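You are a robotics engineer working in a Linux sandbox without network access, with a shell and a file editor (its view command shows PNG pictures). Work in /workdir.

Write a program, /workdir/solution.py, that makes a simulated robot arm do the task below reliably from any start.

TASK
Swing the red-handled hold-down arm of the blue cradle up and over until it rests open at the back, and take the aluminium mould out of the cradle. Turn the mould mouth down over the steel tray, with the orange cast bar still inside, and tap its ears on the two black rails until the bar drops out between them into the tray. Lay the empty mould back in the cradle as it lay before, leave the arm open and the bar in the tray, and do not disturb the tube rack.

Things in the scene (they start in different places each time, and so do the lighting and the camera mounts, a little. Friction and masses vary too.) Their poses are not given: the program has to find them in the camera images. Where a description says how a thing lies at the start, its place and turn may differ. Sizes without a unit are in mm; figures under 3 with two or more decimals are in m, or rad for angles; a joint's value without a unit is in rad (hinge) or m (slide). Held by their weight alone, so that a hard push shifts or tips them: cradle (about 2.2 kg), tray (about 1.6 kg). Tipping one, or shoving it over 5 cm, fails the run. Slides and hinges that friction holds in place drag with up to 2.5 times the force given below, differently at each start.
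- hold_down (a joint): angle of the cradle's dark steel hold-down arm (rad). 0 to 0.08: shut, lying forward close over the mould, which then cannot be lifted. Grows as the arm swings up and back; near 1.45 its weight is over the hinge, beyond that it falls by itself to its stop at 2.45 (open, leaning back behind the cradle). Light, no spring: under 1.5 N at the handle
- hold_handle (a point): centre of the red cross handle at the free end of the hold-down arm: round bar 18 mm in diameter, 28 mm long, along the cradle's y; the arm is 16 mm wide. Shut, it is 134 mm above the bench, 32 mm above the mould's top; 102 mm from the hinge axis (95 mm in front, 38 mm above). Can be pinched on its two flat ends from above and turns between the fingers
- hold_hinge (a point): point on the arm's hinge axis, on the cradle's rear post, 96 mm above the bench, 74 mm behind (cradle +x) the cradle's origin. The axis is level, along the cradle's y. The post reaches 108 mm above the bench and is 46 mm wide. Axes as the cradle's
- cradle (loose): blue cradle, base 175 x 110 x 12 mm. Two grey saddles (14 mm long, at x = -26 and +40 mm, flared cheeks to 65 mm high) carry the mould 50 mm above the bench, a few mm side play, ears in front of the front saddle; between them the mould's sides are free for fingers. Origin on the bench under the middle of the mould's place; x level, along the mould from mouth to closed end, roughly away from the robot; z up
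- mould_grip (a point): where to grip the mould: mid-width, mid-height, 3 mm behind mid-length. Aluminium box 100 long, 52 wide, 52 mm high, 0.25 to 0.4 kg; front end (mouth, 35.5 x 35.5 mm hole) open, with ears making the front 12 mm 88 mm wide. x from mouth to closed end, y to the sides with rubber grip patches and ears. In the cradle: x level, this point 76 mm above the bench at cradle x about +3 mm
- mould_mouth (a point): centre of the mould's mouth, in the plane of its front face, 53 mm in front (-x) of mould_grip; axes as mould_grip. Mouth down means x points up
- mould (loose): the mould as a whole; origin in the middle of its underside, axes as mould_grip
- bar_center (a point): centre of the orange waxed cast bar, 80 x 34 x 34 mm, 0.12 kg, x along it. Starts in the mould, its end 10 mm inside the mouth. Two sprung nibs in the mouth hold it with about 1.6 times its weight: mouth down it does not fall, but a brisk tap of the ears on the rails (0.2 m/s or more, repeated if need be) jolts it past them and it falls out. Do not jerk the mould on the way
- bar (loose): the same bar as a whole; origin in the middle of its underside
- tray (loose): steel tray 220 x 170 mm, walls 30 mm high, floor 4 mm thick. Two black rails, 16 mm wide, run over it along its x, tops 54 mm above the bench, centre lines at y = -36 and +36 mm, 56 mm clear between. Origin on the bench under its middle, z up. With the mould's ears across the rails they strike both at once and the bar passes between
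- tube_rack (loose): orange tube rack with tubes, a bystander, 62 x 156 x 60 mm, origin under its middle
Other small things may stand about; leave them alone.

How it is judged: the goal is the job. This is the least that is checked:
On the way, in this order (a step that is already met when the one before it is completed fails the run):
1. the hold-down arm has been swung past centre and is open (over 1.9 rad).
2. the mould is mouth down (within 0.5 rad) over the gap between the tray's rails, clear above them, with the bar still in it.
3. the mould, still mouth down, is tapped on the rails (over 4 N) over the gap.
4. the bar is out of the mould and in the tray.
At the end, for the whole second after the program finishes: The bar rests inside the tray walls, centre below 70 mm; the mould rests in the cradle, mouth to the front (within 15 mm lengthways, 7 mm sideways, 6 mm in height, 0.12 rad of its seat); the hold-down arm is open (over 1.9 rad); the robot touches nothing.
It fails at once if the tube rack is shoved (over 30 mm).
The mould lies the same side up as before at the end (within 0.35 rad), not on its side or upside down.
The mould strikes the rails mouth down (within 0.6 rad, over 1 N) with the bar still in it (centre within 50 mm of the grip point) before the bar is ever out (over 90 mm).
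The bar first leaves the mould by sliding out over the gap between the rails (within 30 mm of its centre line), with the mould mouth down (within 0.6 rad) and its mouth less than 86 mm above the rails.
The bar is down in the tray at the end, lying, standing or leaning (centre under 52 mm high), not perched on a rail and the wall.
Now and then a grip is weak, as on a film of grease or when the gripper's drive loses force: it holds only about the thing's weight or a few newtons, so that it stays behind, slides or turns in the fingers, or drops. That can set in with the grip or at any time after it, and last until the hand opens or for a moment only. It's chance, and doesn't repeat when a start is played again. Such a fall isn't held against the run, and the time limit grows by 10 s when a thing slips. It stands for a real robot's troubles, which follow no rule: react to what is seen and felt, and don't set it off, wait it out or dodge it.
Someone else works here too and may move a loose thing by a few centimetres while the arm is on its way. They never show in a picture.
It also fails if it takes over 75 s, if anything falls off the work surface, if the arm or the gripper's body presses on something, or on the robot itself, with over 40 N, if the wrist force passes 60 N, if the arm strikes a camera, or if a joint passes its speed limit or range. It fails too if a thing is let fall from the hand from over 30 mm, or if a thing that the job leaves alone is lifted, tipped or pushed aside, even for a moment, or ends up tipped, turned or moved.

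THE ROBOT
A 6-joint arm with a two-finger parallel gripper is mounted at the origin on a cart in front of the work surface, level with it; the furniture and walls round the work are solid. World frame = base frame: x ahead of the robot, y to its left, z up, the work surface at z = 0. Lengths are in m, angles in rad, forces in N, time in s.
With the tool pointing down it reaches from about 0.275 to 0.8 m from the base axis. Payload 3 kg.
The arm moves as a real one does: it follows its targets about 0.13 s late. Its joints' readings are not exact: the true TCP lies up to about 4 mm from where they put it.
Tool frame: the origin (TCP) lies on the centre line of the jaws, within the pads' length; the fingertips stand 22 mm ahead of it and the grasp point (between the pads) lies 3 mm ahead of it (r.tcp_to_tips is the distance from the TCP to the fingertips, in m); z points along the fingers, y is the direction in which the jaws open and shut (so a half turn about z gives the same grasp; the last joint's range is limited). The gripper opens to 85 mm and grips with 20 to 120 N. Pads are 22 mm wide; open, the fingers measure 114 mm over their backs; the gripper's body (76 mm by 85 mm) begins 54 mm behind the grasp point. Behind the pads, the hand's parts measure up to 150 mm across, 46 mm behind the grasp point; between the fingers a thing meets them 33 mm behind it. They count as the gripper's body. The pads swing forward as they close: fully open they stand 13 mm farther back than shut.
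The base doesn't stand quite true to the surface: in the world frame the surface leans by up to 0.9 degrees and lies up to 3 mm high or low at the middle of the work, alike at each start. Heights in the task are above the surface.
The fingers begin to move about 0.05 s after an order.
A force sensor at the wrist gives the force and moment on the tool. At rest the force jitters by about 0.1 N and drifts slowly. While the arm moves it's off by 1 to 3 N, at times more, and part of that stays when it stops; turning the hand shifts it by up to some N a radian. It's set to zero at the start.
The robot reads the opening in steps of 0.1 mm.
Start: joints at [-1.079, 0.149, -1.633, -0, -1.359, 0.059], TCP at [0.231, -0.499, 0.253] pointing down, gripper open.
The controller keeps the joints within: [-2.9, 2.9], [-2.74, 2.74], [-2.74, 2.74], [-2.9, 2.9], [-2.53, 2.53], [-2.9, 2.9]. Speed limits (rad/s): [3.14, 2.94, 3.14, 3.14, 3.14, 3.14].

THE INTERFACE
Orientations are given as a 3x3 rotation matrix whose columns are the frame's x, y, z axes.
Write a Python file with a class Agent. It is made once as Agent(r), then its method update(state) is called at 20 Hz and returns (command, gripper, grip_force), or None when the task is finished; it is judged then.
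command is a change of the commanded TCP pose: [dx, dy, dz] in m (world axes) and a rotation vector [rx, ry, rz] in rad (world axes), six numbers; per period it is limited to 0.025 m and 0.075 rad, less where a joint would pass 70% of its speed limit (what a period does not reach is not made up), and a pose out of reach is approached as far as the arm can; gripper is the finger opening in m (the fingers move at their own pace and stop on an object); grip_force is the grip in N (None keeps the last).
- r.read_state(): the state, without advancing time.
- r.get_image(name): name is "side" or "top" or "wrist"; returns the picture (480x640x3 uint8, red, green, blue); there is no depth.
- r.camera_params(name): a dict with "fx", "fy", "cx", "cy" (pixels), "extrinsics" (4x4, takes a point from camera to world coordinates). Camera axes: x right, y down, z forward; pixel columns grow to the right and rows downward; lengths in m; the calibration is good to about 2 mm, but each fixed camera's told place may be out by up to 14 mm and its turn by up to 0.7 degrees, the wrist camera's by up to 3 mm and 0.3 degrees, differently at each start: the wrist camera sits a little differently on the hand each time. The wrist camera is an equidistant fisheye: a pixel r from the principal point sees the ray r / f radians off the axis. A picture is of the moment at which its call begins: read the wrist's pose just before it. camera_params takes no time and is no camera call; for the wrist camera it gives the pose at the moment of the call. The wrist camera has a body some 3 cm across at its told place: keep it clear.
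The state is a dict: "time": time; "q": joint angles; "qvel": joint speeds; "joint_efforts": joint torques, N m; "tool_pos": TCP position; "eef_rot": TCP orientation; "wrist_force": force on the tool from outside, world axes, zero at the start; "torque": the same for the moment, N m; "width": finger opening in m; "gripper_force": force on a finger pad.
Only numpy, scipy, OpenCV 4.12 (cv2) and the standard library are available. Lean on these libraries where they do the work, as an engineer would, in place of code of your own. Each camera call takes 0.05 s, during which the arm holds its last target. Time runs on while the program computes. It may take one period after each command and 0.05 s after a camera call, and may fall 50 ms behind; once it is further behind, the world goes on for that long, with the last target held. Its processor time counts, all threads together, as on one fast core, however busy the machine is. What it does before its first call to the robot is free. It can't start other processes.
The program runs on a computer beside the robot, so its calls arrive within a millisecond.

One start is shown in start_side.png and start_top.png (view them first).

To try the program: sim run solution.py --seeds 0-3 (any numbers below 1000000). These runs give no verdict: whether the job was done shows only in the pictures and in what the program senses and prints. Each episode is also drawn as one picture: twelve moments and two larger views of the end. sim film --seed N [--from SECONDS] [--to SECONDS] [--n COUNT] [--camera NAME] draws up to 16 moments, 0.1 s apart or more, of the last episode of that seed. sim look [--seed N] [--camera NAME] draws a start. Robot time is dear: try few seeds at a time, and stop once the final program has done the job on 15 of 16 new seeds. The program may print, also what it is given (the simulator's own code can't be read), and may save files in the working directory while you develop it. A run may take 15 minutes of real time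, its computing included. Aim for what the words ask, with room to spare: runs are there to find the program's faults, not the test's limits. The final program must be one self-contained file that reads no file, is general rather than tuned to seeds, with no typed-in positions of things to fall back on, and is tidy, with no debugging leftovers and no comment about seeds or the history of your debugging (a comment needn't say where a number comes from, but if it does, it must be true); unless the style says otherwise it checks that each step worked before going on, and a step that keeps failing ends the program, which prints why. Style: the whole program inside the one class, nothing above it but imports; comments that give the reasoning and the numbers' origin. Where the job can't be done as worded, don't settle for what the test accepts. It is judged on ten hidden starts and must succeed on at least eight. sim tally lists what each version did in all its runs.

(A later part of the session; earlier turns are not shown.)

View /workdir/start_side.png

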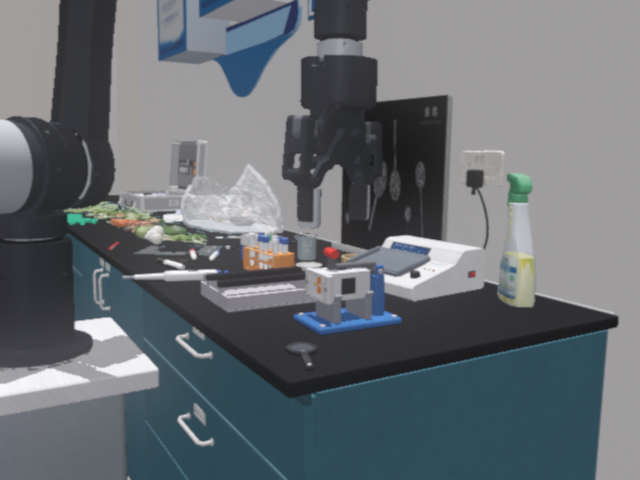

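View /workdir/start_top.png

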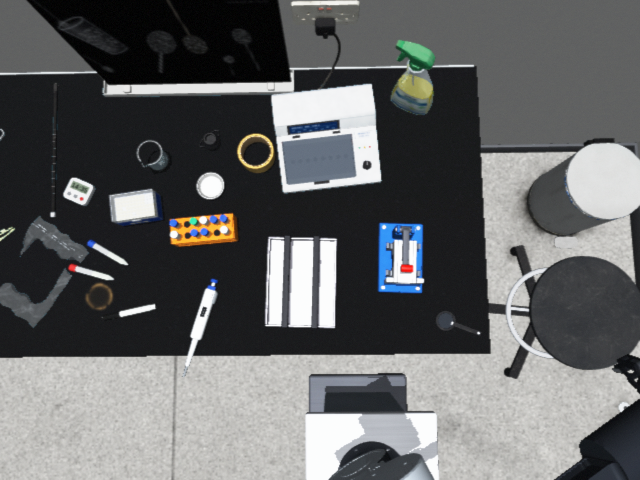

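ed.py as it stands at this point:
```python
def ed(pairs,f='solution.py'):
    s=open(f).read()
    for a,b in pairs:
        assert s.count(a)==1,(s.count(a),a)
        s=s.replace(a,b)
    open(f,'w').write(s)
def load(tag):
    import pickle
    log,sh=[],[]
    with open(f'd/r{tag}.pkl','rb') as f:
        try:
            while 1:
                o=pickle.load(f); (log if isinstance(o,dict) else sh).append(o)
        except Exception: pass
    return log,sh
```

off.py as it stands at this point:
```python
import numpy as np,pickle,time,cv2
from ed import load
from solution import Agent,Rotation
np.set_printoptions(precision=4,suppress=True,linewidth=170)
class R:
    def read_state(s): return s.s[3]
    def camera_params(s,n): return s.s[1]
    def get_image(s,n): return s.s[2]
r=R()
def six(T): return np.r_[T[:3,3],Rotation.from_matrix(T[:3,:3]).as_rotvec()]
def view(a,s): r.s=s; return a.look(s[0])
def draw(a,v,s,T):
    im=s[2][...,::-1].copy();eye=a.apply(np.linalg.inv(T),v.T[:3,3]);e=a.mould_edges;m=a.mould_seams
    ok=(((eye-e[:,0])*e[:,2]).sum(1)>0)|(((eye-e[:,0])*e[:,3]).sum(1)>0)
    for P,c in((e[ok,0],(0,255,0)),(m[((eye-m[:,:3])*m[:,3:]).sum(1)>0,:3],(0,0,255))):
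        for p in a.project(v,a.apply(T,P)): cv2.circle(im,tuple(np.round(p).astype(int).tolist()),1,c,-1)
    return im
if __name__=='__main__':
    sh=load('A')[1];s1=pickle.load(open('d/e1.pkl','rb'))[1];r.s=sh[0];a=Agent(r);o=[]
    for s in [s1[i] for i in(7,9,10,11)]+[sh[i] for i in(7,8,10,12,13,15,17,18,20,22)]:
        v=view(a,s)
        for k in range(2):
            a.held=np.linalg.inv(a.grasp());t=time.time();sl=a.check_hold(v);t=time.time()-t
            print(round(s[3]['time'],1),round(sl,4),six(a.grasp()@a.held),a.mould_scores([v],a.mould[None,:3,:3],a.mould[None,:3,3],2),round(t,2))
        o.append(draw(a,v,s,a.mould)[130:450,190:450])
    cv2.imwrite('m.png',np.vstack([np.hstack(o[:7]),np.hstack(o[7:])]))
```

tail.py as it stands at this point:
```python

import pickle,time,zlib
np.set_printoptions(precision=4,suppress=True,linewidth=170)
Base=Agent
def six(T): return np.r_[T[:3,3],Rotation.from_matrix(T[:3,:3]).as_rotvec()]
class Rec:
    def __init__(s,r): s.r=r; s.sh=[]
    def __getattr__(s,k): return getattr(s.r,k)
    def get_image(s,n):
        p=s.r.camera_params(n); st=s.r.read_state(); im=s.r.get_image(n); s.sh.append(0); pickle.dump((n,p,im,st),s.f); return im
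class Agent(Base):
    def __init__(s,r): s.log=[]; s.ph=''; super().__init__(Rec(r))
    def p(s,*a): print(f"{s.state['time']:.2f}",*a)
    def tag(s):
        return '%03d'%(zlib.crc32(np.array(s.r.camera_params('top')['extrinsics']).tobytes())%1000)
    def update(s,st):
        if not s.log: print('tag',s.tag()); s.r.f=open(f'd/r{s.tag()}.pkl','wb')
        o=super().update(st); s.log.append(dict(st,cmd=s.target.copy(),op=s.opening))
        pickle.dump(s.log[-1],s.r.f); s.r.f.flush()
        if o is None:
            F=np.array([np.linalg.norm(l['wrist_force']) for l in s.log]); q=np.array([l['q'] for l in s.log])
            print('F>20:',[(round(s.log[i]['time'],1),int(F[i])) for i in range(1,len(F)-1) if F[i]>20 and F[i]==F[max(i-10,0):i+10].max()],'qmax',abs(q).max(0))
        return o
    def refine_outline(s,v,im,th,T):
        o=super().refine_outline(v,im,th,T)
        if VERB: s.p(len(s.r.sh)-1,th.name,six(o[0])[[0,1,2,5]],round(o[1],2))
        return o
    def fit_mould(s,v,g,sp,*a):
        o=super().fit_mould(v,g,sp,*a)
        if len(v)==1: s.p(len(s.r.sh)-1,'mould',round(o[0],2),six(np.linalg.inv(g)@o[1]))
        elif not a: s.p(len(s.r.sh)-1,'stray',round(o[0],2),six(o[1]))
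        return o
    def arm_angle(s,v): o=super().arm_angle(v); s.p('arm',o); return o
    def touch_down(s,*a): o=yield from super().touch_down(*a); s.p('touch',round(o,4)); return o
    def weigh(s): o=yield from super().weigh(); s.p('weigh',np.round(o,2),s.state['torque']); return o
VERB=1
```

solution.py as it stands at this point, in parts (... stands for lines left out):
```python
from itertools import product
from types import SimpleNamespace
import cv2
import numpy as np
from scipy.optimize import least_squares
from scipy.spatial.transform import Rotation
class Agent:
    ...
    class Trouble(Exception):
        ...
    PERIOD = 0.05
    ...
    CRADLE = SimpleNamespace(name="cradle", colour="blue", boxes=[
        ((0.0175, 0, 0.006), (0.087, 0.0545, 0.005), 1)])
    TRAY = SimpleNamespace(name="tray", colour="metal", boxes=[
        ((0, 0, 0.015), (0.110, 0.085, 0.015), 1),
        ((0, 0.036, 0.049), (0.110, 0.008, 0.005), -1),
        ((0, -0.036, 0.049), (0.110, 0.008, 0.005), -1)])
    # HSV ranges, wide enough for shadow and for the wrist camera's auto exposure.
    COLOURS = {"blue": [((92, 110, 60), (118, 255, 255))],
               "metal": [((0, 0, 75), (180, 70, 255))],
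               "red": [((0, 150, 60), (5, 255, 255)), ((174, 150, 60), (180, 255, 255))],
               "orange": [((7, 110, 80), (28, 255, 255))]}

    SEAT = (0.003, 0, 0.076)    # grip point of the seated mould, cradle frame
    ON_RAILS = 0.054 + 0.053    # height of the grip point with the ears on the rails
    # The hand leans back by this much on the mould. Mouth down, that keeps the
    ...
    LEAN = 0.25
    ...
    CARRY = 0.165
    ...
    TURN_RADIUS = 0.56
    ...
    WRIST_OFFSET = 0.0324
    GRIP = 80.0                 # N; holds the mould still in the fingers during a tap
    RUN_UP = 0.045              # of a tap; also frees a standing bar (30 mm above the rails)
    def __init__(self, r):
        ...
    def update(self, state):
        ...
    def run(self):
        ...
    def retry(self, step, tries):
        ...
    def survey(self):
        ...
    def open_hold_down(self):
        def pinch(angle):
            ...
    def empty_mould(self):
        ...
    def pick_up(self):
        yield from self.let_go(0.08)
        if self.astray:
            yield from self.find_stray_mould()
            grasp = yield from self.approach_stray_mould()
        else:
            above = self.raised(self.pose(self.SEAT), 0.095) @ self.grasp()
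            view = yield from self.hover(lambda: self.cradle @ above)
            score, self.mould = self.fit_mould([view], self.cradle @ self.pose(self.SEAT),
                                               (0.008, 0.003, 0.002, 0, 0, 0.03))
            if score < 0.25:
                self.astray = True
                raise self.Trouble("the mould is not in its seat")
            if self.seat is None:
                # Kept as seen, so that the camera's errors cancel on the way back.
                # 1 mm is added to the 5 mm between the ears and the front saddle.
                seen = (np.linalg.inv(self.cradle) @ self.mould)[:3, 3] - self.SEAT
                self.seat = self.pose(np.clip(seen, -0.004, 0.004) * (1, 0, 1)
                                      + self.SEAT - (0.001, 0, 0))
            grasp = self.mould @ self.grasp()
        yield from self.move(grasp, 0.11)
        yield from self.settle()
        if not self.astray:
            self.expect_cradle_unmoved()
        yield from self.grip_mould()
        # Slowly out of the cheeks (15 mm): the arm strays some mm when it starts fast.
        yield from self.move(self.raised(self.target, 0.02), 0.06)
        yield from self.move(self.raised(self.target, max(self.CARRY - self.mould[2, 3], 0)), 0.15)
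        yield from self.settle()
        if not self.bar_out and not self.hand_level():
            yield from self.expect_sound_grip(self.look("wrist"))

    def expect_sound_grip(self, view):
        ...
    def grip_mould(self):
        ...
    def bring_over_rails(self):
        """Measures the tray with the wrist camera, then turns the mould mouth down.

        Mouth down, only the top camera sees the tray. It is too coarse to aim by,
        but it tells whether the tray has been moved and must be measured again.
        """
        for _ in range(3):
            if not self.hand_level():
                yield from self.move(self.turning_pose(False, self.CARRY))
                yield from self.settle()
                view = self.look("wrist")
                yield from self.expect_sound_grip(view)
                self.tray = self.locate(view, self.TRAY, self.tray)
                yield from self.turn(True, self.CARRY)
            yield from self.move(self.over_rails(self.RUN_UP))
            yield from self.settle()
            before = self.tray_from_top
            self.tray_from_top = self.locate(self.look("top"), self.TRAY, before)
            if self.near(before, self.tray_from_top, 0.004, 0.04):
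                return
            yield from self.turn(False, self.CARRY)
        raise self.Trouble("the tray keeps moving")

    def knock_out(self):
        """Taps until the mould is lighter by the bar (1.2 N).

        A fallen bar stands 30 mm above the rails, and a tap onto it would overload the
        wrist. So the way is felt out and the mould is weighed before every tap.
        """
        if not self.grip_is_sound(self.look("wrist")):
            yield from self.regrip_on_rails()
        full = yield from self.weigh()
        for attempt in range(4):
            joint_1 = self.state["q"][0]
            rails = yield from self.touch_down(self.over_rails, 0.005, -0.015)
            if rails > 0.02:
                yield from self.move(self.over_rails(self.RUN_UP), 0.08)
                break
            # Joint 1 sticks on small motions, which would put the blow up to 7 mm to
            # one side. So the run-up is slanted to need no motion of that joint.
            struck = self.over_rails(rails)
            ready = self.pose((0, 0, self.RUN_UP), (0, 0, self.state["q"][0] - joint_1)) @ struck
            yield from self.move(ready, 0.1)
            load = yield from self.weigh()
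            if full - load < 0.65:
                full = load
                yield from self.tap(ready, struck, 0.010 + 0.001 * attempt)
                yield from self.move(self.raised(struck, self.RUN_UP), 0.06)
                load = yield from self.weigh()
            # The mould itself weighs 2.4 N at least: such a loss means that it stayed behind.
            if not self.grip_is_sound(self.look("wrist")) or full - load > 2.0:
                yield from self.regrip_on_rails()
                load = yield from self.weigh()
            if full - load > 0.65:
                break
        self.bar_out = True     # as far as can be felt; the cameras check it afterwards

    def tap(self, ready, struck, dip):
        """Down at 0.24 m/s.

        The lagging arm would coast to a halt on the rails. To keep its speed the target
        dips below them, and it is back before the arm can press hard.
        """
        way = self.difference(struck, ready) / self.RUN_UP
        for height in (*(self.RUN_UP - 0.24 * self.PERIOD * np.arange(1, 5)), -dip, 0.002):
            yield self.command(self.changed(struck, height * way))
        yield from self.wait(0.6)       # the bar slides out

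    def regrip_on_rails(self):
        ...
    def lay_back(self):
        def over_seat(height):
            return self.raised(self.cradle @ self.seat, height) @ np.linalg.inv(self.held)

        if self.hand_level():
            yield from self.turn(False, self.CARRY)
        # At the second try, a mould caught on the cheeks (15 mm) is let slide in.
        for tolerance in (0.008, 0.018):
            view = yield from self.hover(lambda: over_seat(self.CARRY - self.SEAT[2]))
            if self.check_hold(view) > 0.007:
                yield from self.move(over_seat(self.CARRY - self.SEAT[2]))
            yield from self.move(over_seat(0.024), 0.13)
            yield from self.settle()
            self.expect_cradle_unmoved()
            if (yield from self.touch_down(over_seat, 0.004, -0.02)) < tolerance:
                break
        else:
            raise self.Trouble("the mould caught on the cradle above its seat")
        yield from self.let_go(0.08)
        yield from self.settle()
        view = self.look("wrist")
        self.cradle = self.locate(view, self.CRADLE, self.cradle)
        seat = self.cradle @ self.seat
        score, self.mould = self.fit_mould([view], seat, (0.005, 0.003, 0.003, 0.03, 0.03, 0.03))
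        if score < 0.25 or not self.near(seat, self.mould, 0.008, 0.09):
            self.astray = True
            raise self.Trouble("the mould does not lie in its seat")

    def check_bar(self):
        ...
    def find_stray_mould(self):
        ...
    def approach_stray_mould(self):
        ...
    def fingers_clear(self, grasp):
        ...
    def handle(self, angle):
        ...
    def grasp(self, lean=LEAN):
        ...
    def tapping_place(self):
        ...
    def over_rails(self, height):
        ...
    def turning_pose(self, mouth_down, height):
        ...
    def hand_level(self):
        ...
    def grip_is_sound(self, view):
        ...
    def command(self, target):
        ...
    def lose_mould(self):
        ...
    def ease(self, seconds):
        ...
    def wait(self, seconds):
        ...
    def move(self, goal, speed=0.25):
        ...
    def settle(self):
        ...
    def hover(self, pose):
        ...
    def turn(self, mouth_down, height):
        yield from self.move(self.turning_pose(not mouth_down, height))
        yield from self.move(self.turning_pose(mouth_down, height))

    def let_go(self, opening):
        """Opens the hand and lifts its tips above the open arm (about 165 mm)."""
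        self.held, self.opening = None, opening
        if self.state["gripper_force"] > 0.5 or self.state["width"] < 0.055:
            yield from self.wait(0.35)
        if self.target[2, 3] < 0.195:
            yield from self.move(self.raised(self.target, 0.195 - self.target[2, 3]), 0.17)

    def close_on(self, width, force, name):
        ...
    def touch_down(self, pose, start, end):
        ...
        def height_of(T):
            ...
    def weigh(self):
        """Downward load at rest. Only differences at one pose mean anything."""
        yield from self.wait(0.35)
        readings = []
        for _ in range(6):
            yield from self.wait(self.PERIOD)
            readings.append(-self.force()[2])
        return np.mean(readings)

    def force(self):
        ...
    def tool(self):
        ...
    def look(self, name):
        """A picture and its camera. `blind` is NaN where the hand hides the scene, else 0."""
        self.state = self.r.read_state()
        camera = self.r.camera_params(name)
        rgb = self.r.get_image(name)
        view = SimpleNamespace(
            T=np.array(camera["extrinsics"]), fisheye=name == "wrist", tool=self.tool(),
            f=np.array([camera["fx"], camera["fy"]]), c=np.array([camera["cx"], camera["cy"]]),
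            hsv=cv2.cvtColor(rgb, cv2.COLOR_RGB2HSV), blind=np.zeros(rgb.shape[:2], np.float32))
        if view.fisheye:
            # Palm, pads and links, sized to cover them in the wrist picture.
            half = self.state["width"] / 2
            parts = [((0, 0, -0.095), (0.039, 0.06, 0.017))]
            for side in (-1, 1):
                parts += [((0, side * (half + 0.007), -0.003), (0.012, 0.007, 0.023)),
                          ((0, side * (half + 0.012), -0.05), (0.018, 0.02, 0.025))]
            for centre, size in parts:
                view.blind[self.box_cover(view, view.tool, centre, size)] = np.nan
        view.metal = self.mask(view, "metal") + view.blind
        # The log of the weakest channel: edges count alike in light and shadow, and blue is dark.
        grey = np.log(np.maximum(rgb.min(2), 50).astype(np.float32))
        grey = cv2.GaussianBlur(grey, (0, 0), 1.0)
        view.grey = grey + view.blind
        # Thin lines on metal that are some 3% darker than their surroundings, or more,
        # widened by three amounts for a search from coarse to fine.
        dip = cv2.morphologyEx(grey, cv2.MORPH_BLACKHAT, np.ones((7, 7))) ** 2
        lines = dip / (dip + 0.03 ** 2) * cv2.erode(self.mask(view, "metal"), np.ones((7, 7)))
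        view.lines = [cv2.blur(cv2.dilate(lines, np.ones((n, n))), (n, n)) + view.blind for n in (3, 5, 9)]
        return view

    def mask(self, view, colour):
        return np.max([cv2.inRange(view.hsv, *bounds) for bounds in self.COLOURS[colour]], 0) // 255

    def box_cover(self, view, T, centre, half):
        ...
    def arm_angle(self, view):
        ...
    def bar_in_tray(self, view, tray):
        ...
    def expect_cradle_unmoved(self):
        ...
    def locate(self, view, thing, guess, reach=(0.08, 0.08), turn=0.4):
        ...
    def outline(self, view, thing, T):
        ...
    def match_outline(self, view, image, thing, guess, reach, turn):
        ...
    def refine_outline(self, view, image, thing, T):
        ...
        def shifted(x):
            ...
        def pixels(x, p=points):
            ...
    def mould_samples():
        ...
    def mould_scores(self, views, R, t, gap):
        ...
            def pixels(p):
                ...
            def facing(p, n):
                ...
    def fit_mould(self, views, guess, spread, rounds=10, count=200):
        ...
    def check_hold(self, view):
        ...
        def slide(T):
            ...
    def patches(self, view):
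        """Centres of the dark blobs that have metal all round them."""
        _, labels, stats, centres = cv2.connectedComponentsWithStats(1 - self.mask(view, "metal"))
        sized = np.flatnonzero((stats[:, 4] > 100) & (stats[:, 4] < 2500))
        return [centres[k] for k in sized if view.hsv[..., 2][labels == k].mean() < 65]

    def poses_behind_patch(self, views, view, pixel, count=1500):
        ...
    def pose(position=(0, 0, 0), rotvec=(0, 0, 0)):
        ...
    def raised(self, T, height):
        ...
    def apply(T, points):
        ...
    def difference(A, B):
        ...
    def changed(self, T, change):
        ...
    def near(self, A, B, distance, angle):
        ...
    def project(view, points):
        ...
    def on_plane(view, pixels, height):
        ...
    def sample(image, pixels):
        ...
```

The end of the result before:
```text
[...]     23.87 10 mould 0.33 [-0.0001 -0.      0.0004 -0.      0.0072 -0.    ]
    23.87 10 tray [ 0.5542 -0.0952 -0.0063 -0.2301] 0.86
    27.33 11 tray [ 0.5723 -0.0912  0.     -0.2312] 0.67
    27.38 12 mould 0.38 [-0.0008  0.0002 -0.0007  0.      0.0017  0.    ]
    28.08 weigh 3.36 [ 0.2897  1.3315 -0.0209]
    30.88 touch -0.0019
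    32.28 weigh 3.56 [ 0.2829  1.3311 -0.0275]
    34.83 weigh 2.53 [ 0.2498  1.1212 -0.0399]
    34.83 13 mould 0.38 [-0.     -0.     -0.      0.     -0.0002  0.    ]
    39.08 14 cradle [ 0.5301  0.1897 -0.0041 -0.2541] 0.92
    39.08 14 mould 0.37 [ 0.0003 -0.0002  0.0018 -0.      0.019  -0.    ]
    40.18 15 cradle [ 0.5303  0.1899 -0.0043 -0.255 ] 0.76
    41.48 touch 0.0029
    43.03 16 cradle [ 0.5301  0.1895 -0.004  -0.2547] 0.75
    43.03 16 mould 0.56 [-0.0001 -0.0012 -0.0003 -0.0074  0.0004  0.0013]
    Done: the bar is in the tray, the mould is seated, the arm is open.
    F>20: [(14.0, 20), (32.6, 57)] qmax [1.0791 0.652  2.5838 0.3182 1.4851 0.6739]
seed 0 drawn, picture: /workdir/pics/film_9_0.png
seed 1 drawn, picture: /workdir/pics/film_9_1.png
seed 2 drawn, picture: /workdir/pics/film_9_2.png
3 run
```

```bash
cd /workdir; cat > tap.py <<'E'
import numpy as np,sys,ex1
from ed import load
np.set_printoptions(precision=1,suppress=True,linewidth=170)
a=ex1.Agent(None)
for tag in sys.argv[1:]:
    log,sh=load(tag);z=np.array([s['cmd'][2,3] for s in log]);d=np.diff(z)
    for i in range(len(d)-3):
        if np.allclose(d[i:i+4],-.012,atol=1e-4) and log[i]['q'][4]>0:
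            print(tag); p0=log[i+6]['cmd'][:3,3]-(0,0,.002)
            for s in log[i+5:i+12]: print('  ',(s['tool_pos']-p0)*1e3,round((a.fk(s['q']+1e-3*s['qvel'])-a.fk(s['q']))[2,3]*1e3,3),s['wrist_force'])
E
python3 tap.py 826 075 337
```

View /workdir/pics/film_9_2.png

```text
826
   [-1.8  4.4 29. ] -0.206 [-3.4 -2.  -5.8]
   [-2.1  3.7 17.7] -0.242 [-3.  -2.9 -8.3]
   [-2.5  3.2  5.4] -0.236 [-1.8 -3.4 -9.3]
   [-2.2  3.1 -0.8] -0.003 [-9.6 -4.8 45.6]
   [-1.5  3.1 -0.5] -0.01 [-3.4 -1.3 -0.6]
   [-1.3  2.6 -0.3] 0.01 [-2.5 -1.5 -2.2]
   [-1.1  2.1 -0.1] 0.003 [-2.4 -2.6 -7.3]
075
   [-2.8  0.8 28.9] -0.209 [-5.5  4.8 -1.9]
   [-3.1 -0.4 17.4] -0.247 [-4.8  4.4 -1.7]
   [-3.4 -1.5  5. ] -0.242 [-4.1  4.3 -4.5]
   [-2.7 -2.3 -0.6] 0.005 [-14.5   8.1  59.9]
   [-1.7 -2.1  0.1] -0.007 [-3.8  3.3  8.9]
   [-1.6 -1.4  0. ] 0.003 [-4.4  3.1  3.7]
   [-1.5 -0.6  0. ] -0.001 [-4.2  4.2 -1.7]
337
   [-2.6 -0.8 29.5] -0.207 [-2.   1.  -1.7]
   [-3.  -1.1 18. ] -0.248 [-1.6  1.9 -2.7]
   [-3.5 -1.2  5.5] -0.242 [-1.2  1.1 -4.7]
   [-3.2 -1.7 -0.6] -0.001 [-9.3  2.3 56.7]
   [-2.3 -1.8 -0.1] -0.007 [-2.4 -0.1  8.5]
   [-2.1 -1.5 -0.1] 0.003 [-1.8  0.6  2.5]
   [-1.8 -1.1  0.1] 0.002 [-1.4  0.9 -1.1]
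```

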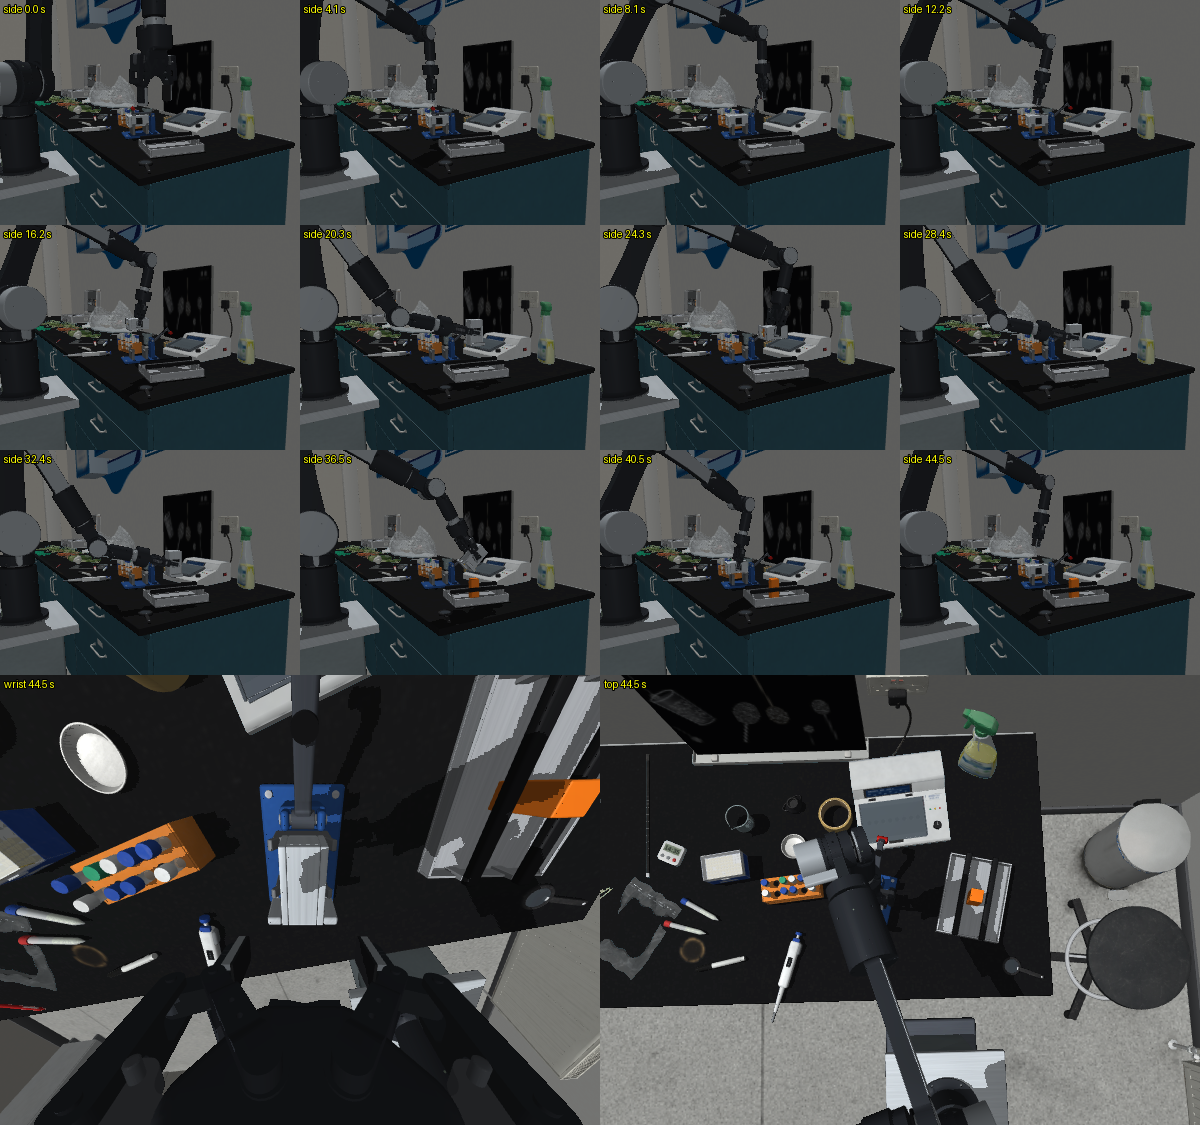

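```bash
cd /workdir; python3 - <<'E'
from ed import ed
ed([('''        """Downward load at rest. Only differences at one pose mean anything."""''','''        """The load on the level hand in N; only differences at one pose mean anything.

        It is read from the moment about the jaws' axis, which is steadier than the
        force. The lever arm from the sensor was measured as 0.18 m.
        """'''),
("readings.append(-self.force()[2])","readings.append(-self.tool()[:3, 1] @ self.state[\"torque\"] / 0.18)"),
("Down at 0.24 m/s.","Down at 0.225 m/s, just over the 0.2 m/s asked for."),("0.24 * self.PERIOD","0.225 * self.PERIOD"),
("0.010 + 0.001 * attempt","0.009 + 0.0015 * attempt"),
('''        yield from self.move(self.raised(self.target, max(self.CARRY - self.mould[2, 3], 0)), 0.15)
''','''        yield from self.rise_to(self.CARRY)
'''),
('''        if self.target[2, 3] < 0.195:
            yield from self.move(self.raised(self.target, 0.195 - self.target[2, 3]), 0.17)
''','''        yield from self.rise_to(0.195)

    def rise_to(self, height):
        """Straight up, until the mould (or the empty hand) is at least this high."""
        now = (self.target if self.held is None else self.target @ self.held)[2, 3]
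        if now < height - 0.003:
            yield from self.move(self.raised(self.target, height - now), 0.16)
'''),
('''            yield from self.turn(False, self.CARRY)
        # At the second''','''            yield from self.turn(False, self.CARRY)
        # At the second'''),
('''            view = yield from self.hover(lambda: over_seat''','''            yield from self.rise_to(self.CARRY - 0.01)
            view = yield from self.hover(lambda: over_seat'''),
('''        yield from self.move(self.turning_pose(not mouth_down, height))
''','''        yield from self.rise_to(height - 0.02)
        yield from self.move(self.turning_pose(not mouth_down, height))
'''),
('''            if not self.hand_level():
                yield from self.move(self.turning''','''            if not self.hand_level():
                yield from self.rise_to(self.CARRY - 0.01)
                yield from self.move(self.turning'''),
])
ed([("if VERB: s.p","if o[1]<.45: s.p"),("if len(v)==1: s.p","if len(v)==1 and o[0]>.22 and s.near(g,o[1],.005,.05) or a: pass\n        elif len(v)==1: s.p"),("s.p('arm',o); ",""),("np.round(o,2),s.state['torque']","np.round(o,2)")],'tail.py')
E
cat solution.py tail.py > dbg.py; sim run dbg.py --seeds 3-8
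```

```text
seed 3: ran (45.43 s, 0.38 s of it while the program computed)
  peaks (forces smoothed over 0.04 s; joint_speed as a share of its limit): {'wrist_N': 29.75, 'joint_speed': 0.67}; upsets: ['tray was moved 25 mm at 2.3 s']
  printed:
    tag 320
    28.52 weigh 7.12
    31.02 touch 0.0009
    32.42 weigh 7.13
    34.97 weigh 5.99
    42.38 touch -0.0002
    Done: the bar is in the tray, the mould is seated, the arm is open.
    F>20: [(32.8, 53)] qmax [1.0791 0.5001 2.5912 1.2989 1.4845 0.6548]
seed 4: ran (39.15 s, 0.35 s of it while the program computed)
  peaks (forces smoothed over 0.04 s; joint_speed as a share of its limit): {'wrist_N': 26.06, 'joint_speed': 0.51}
  printed:
    tag 584
    22.79 weigh 7.03
    24.94 touch 0.0035
    26.34 weigh 6.99
    28.89 weigh 5.88
    36.09 touch 0.0031
    Done: the bar is in the tray, the mould is seated, the arm is open.
    F>20: [(26.7, 45)] qmax [1.0791 0.8642 2.5499 0.5366 1.5414 0.7323]
seed 5: ran (38.71 s, 0.41 s of it while the program computed)
  peaks (forces smoothed over 0.04 s; joint_speed as a share of its limit): {'wrist_N': 23.01, 'joint_speed': 0.63}
  printed:
    tag 585
    22.23 weigh 10.69
    24.33 touch 0.0041
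    25.73 weigh 10.86
    28.28 weigh 9.78
    35.71 touch -0.0002
    Done: the bar is in the tray, the mould is seated, the arm is open.
    F>20: [(14.2, 24), (26.1, 36)] qmax [1.0791 0.6091 2.4172 1.0161 1.5524 0.4517]
seed 6: ran (44.49 s, 0.54 s of it while the program computed)
  peaks (forces smoothed over 0.04 s; joint_speed as a share of its limit): {'wrist_N': 26.3, 'joint_speed': 0.51}
  printed:
    tag 841
    0.05 0 tray [ 0.4944 -0.0104  0.     -0.0817] 0.33
    27.02 10 tray [ 0.4946 -0.0149  0.     -0.0586] 0.44
    27.77 weigh 8.06
    30.57 touch -0.002
    31.97 weigh 8.21
    34.52 weigh 6.95
    41.42 touch -0.0004
    Done: the bar is in the tray, the mould is seated, the arm is open.
    F>20: [(13.6, 21), (32.3, 35)] qmax [1.0791 0.7632 2.592  0.3674 1.5396 0.5062]
seed 7: ran (37.08 s, 0.33 s of it while the program computed)
  peaks (forces smoothed over 0.04 s; joint_speed as a share of its limit): {'wrist_N': 25.68, 'joint_speed': 0.58}
  printed:
    tag 354
    20.93 weigh 7.46
    23.43 touch 0.0006
    24.82 weigh 7.44
    27.38 weigh 6.33
    34.02 touch 0.0011
    Done: the bar is in the tray, the mould is seated, the arm is open.
    F>20: [(13.5, 23), (25.2, 34)] qmax [1.0791 0.6221 2.5586 0.7142 1.4994 0.4012]
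seed 8: ran (43.28 s, 0.33 s of it while the program computed)
  peaks (forces smoothed over 0.04 s; joint_speed as a share of its limit): {'wrist_N': 24.14, 'joint_speed': 0.51}; upsets: ['tray was moved 16 mm at 16.2 s']
  printed:
    tag 509
    27.22 weigh 8.25
    29.97 touch -0.0007
    31.37 weigh 8.18
    33.92 weigh 7.06
    40.28 touch 0.0027
    Done: the bar is in the tray, the mould is seated, the arm is open.
    F>20: [(13.6, 24), (31.7, 43)] qmax [1.0791 0.5346 2.5531 0.277  1.4961 0.1384]
seed 3 drawn, picture: /workdir/pics/film_15_3.png
seed 4 drawn, picture: /workdir/pics/film_15_4.png
seed 5 drawn, picture: /workdir/pics/film_15_5.png
seed 6 drawn, picture: /workdir/pics/film_15_6.png
seed 7 drawn, picture: /workdir/pics/film_15_7.png
seed 8 drawn, picture: /workdir/pics/film_15_8.png
6 run
```

```bash
cd /workdir; cat > off2.py <<'E'
from off import *
sh=load('841')[1];r.s=sh[0];a=Agent(r);o=[]
for i,s in enumerate(sh):
    if s[0]!='top': continue
    v=view(a,s);T=a.locate(v,a.TRAY,a.pose((.55,0,0)),(.25,.5),.8);print(i,six(T))
    im=s[2][...,::-1].copy();p,n=a.outline(v,a.TRAY,T);im=cv2.resize(im,None,fx=4,fy=4,interpolation=0)
    for q in a.project(v,a.apply(T,p)): cv2.circle(im,tuple((q*4+2).astype(int).tolist()),1,(0,255,0),-1)
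    m=cv2.resize(np.dstack([a.mask(v,'metal')*255]*3),None,fx=4,fy=4,interpolation=0)
    o.append(np.vstack([im[750:1350,1200:1800],m[750:1350,1200:1800]]))
    if i==0: print(v.hsv[270,325:420,2])
cv2.imwrite('m.png',np.hstack(o[:3]))
E
python3 off2.py
```

View /workdir/m.png

```text
0 [ 0.4944 -0.0104  0.      0.      0.     -0.0817]
[ 68  73 121 219 251 252 252 252 252 252 252 252 252 252 252 253 252 252 252 243 128  99 103 101 102 109 190 250 252 252 252 252 252 253 253 252 252 253 253 253 252 252
 252 252 253 252 252 252 247 186  99 103 104 100  98 116 202 251 252 252 252 252 252 252 252 252 252 252 252 244 209 244 200  92  68  70  68  68  67  69  67  65  65  64
  63  63  63  62  61  60  60  59  59  61  58]
8 [ 0.4957 -0.0153  0.      0.      0.     -0.0694]
10 [ 0.4957 -0.0153  0.      0.      0.     -0.0647]
16 [ 0.4944 -0.0108  0.      0.      0.     -0.0806]
```

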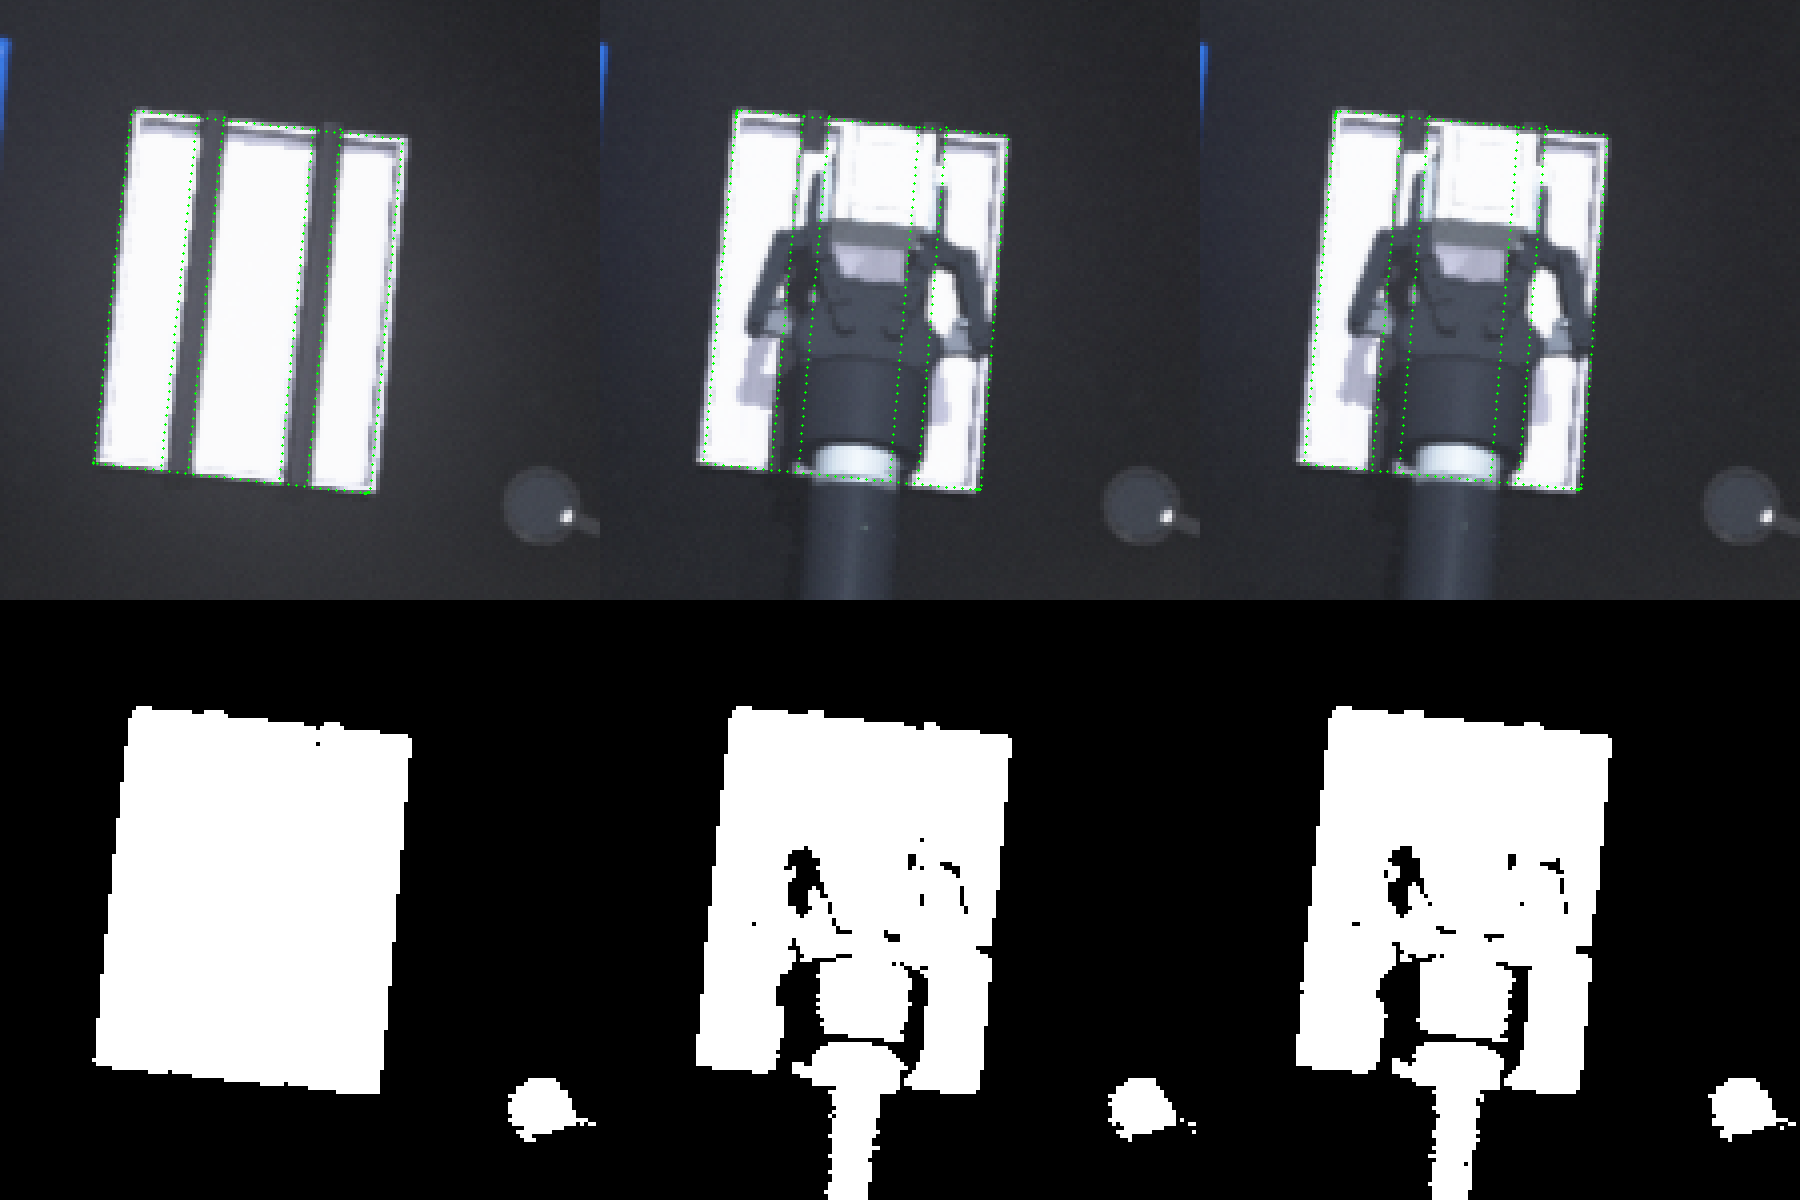

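```bash
cd /workdir; for s in $(seq 100 135); do sim look --seed $s --camera top; done | awk '{print $2}' > looks.txt
python3 - <<'E'
from ed import ed
ed([('"metal": [((0, 0, 75), (180, 70, 255))]','"metal": [((0, 0, 65), (180, 75, 255))]'),
('''        return np.max([cv2.inRange(view.hsv, *bounds) for bounds in self.COLOURS[colour]], 0) // 255
''','''        mask = np.max([cv2.inRange(view.hsv, *bounds) for bounds in self.COLOURS[colour]], 0) // 255
        return mask * view.bright if colour == "metal" else mask
'''),
('''        view.metal = self.mask(view, "metal") + view.blind
''','''        # Glare greys the black bench and rails, so bright means above the local black
        # level, taken over a window wider than the mould or the gap between the rails.
        value, window = view.hsv[..., 2], 221 if view.fisheye else 35
        black = cv2.morphologyEx(cv2.blur(value, (3, 3)), cv2.MORPH_OPEN, np.ones((window, window)))
        view.bright = value > np.minimum(black, 130) + 45
        view.metal = self.mask(view, "metal") + view.blind
'''),
("if view.hsv[..., 2][labels == k].mean() < 65","if view.bright[labels == k].mean() < 0.2")])
E
cat > off3.py <<'E'
from off import *
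import glob
sh=load('841')[1];r.s=sh[0];a=Agent(r);o=[]
ro=a.refine_outline
def f(*x):
    T,s=ro(*x);print(six(T)[[0,1,2,5]],round(s,2),end=' ');return T,s
a.refine_outline=f
for p in open('looks.txt').read().split():
    im=cv2.imread(p);v=view(a,('top',sh[0][1],im[...,::-1].copy(),sh[0][3]))
    for th in(a.CRADLE,a.TRAY):
        T=a.locate(v,th,a.pose((.55,0,0)),(.25,.5),.8)
        for q in a.project(v,a.apply(T,a.outline(v,th,T)[0])): im[int(q[1]),int(q[0])]=(0,255,0)
    print();o.append(im[150:340,190:500])
cv2.imwrite('m.png',np.vstack([np.hstack(o[i:i+6]) for i in range(0,36,6)]))
for tag in '826 075 337 320 584 585 841 354 509'.split():
    sh=load(tag)[1];print(tag,end=' ');T=a.locate(view(a,sh[0]),a.TRAY,a.pose((.55,0,0)),(.25,.5),.8)
    k=[i for i,s in enumerate(sh) if s[0]=='top'][1];a.held=np.linalg.inv(a.grasp())
    a.locate(view(a,sh[k]),a.TRAY,T);t=time.time();v=view(a,sh[k-1]);t=time.time()-t;a.locate(v,a.TRAY,T);a.held=None;print(round(t,3))
E
OMP_NUM_THREADS=1 python3 off3.py
```

View /workdir/m.png

```text
[ 0.5591  0.1789  0.     -0.25  ] 0.94 [ 0.5492 -0.1303  0.      0.2289] 0.91 
[ 0.4446  0.222   0.     -0.1531] 0.97 [ 0.5518 -0.0967  0.      0.1078] 0.91 
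[ 0.4214  0.1882  0.     -0.0688] 0.91 [ 0.5783 -0.1286  0.      0.0873] 0.93 
[ 0.5267 -0.2008  0.      0.2387] 0.92 [0.4401 0.034  0.     0.1083] 0.95 
[ 0.575   0.1511  0.     -0.183 ] 0.54 [ 0.6071 -0.2204  0.     -0.0139] 0.78 
[0.5329 0.1385 0.     0.0624] 1.0 [ 0.6209 -0.1759  0.      0.0728] 0.87 
[ 0.5063 -0.0702  0.      0.2913] 0.96 [0.5537 0.1412 0.     0.2012] 0.81 
[0.4797 0.189  0.     0.1903] 0.98 [ 0.5367 -0.1933  0.      0.2982] 0.87 
[ 0.5227  0.2232  0.     -0.0822] 0.94 [ 0.4998 -0.0591  0.      0.2017] 0.88 
[ 0.4776 -0.0469  0.     -0.1031] 0.86 [0.5271 0.1481 0.     0.0111] 0.78 
[ 0.544  -0.0679  0.      0.0003] 0.95 [0.5567 0.1551 0.     0.101 ] 0.9 
[0.4948 0.203  0.     0.1501] 0.68 [ 0.5454 -0.0716  0.      0.281 ] 0.82 
[ 0.4996  0.155   0.     -0.2382] 0.96 [ 0.5264 -0.095   0.     -0.0773] 0.96 
[0.5309 0.161  0.     0.0669] 1.0 [ 0.5401 -0.0522  0.     -0.1688] 0.95 
[ 0.5646 -0.2285  0.      0.139 ] 0.77 [0.558  0.0019 0.     0.0262] 0.95 
[ 0.4562 -0.0627  0.      0.2116] 0.84 [ 0.4289  0.1683  0.     -0.0188] 0.94 
[0.4125 0.2151 0.     0.2739] 0.54 [ 0.4731 -0.0573  0.      0.0228] 0.87 
[ 0.4632  0.1612  0.     -0.0835] 0.97 [ 0.5037 -0.084   0.     -0.0529] 0.94 
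[ 0.4587 -0.0992  0.      0.2199] 0.96 [0.4574 0.1686 0.     0.1468] 0.95 
[ 0.5725 -0.1765  0.     -0.063 ] 0.89 [ 0.4345  0.2507  0.     -0.1586] 0.87 
[0.5033 0.2272 0.     0.1326] 0.77 [ 0.5395 -0.1833  0.     -0.0331] 0.93 
[0.4944 0.1847 0.     0.0794] 1.0 [ 0.5556 -0.181   0.     -0.0217] 0.92 
[ 0.5183  0.2174  0.     -0.1202] 0.61 [ 0.5532 -0.1354  0.     -0.1599] 0.94 
[ 0.5629 -0.1631  0.     -0.1853] 0.86 [ 0.5645  0.1745  0.     -0.1055] 0.93 
[ 0.4871 -0.155   0.      0.1841] 0.93 [0.4564 0.1146 0.     0.0841] 0.94 
[ 0.5829  0.1334  0.     -0.178 ] 0.96 [ 0.5685 -0.0758  0.      0.1928] 0.93 
[0.5388 0.3252 0.     0.3327] 0.71 [ 0.4401 -0.0645  0.      0.2615] 0.84 
[0.4466 0.2238 0.     0.286 ] 0.74 [ 0.5672 -0.1741  0.      0.1832] 0.89 
[ 0.5895 -0.1641  0.     -0.001 ] 0.76 [0.5349 0.1773 0.     0.223 ] 0.81 
[ 0.5046 -0.0137  0.      0.2357] 0.97 [ 0.4192  0.2488  0.     -0.0721] 0.8 
[ 0.5542 -0.1728  0.     -0.0114] 0.93 [0.5015 0.0744 0.     0.0538] 0.95 
[ 0.5395  0.0897  0.     -0.2009] 1.0 [ 0.5506 -0.2005  0.      0.047 ] 0.9 
[ 0.5764 -0.1443  0.      0.2269] 0.92 [0.5228 0.1689 0.     0.2201] 0.96 
[0.5233 0.1713 0.     0.0873] 0.98 [ 0.4688 -0.0421  0.      0.2338] 0.96 
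[ 0.5207 -0.1902  0.      0.1992] 0.61 [0.5551 0.1353 0.     0.1093] 0.88 
[0.5441 0.2102 0.     0.3005] 0.96 [ 0.6294 -0.1838  0.      0.0096] 0.94 
826 [ 0.5376 -0.0795  0.      0.107 ] 0.95 [ 0.5387 -0.0794  0.      0.1058] 0.7 [ 0.5281 -0.0805 -0.0042  0.1108] 0.89 0.025
075 [ 0.5405  0.109   0.     -0.0457] 0.95 [ 0.5406  0.1087  0.     -0.0434] 0.71 [ 0.5459  0.0908 -0.0041 -0.0496] 0.86 0.026
337 [ 0.5547 -0.083   0.     -0.2251] 0.95 [ 0.5723 -0.0914  0.     -0.2315] 0.67 [ 0.5542 -0.0954 -0.0063 -0.2292] 0.87 0.026
320 [ 0.5278  0.1919  0.     -0.1701] 0.95 [ 0.5159  0.2136  0.     -0.1751] 0.67 [ 0.5129  0.2236 -0.0026 -0.1747] 0.86 0.026
584 [ 0.5458 -0.1442  0.     -0.0234] 0.9 [ 0.5459 -0.145   0.     -0.0216] 0.67 [ 0.5565 -0.1523 -0.0091 -0.0131] 0.84 0.026
585 [ 0.6042 -0.1624  0.      0.214 ] 0.85 [ 0.6047 -0.1637  0.      0.2189] 0.69 [ 0.6069 -0.1662 -0.0082  0.2197] 0.87 0.027
841 [ 0.4948 -0.0128  0.     -0.0803] 0.96 [ 0.4939 -0.0133  0.     -0.0718] 0.65 [ 0.4917 -0.0095 -0.0027 -0.0892] 0.93 0.023
354 [0.5379 0.2147 0.     0.1698] 0.94 [0.5378 0.2148 0.     0.1668] 0.71 [ 0.5308  0.2131 -0.0033  0.1593] 0.88 0.025
509 [ 0.5559 -0.1457  0.     -0.07  ] 0.93 [ 0.5655 -0.1332  0.     -0.0654] 0.72 [ 0.5618 -0.1249 -0.0054 -0.0731] 0.83 0.026
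```

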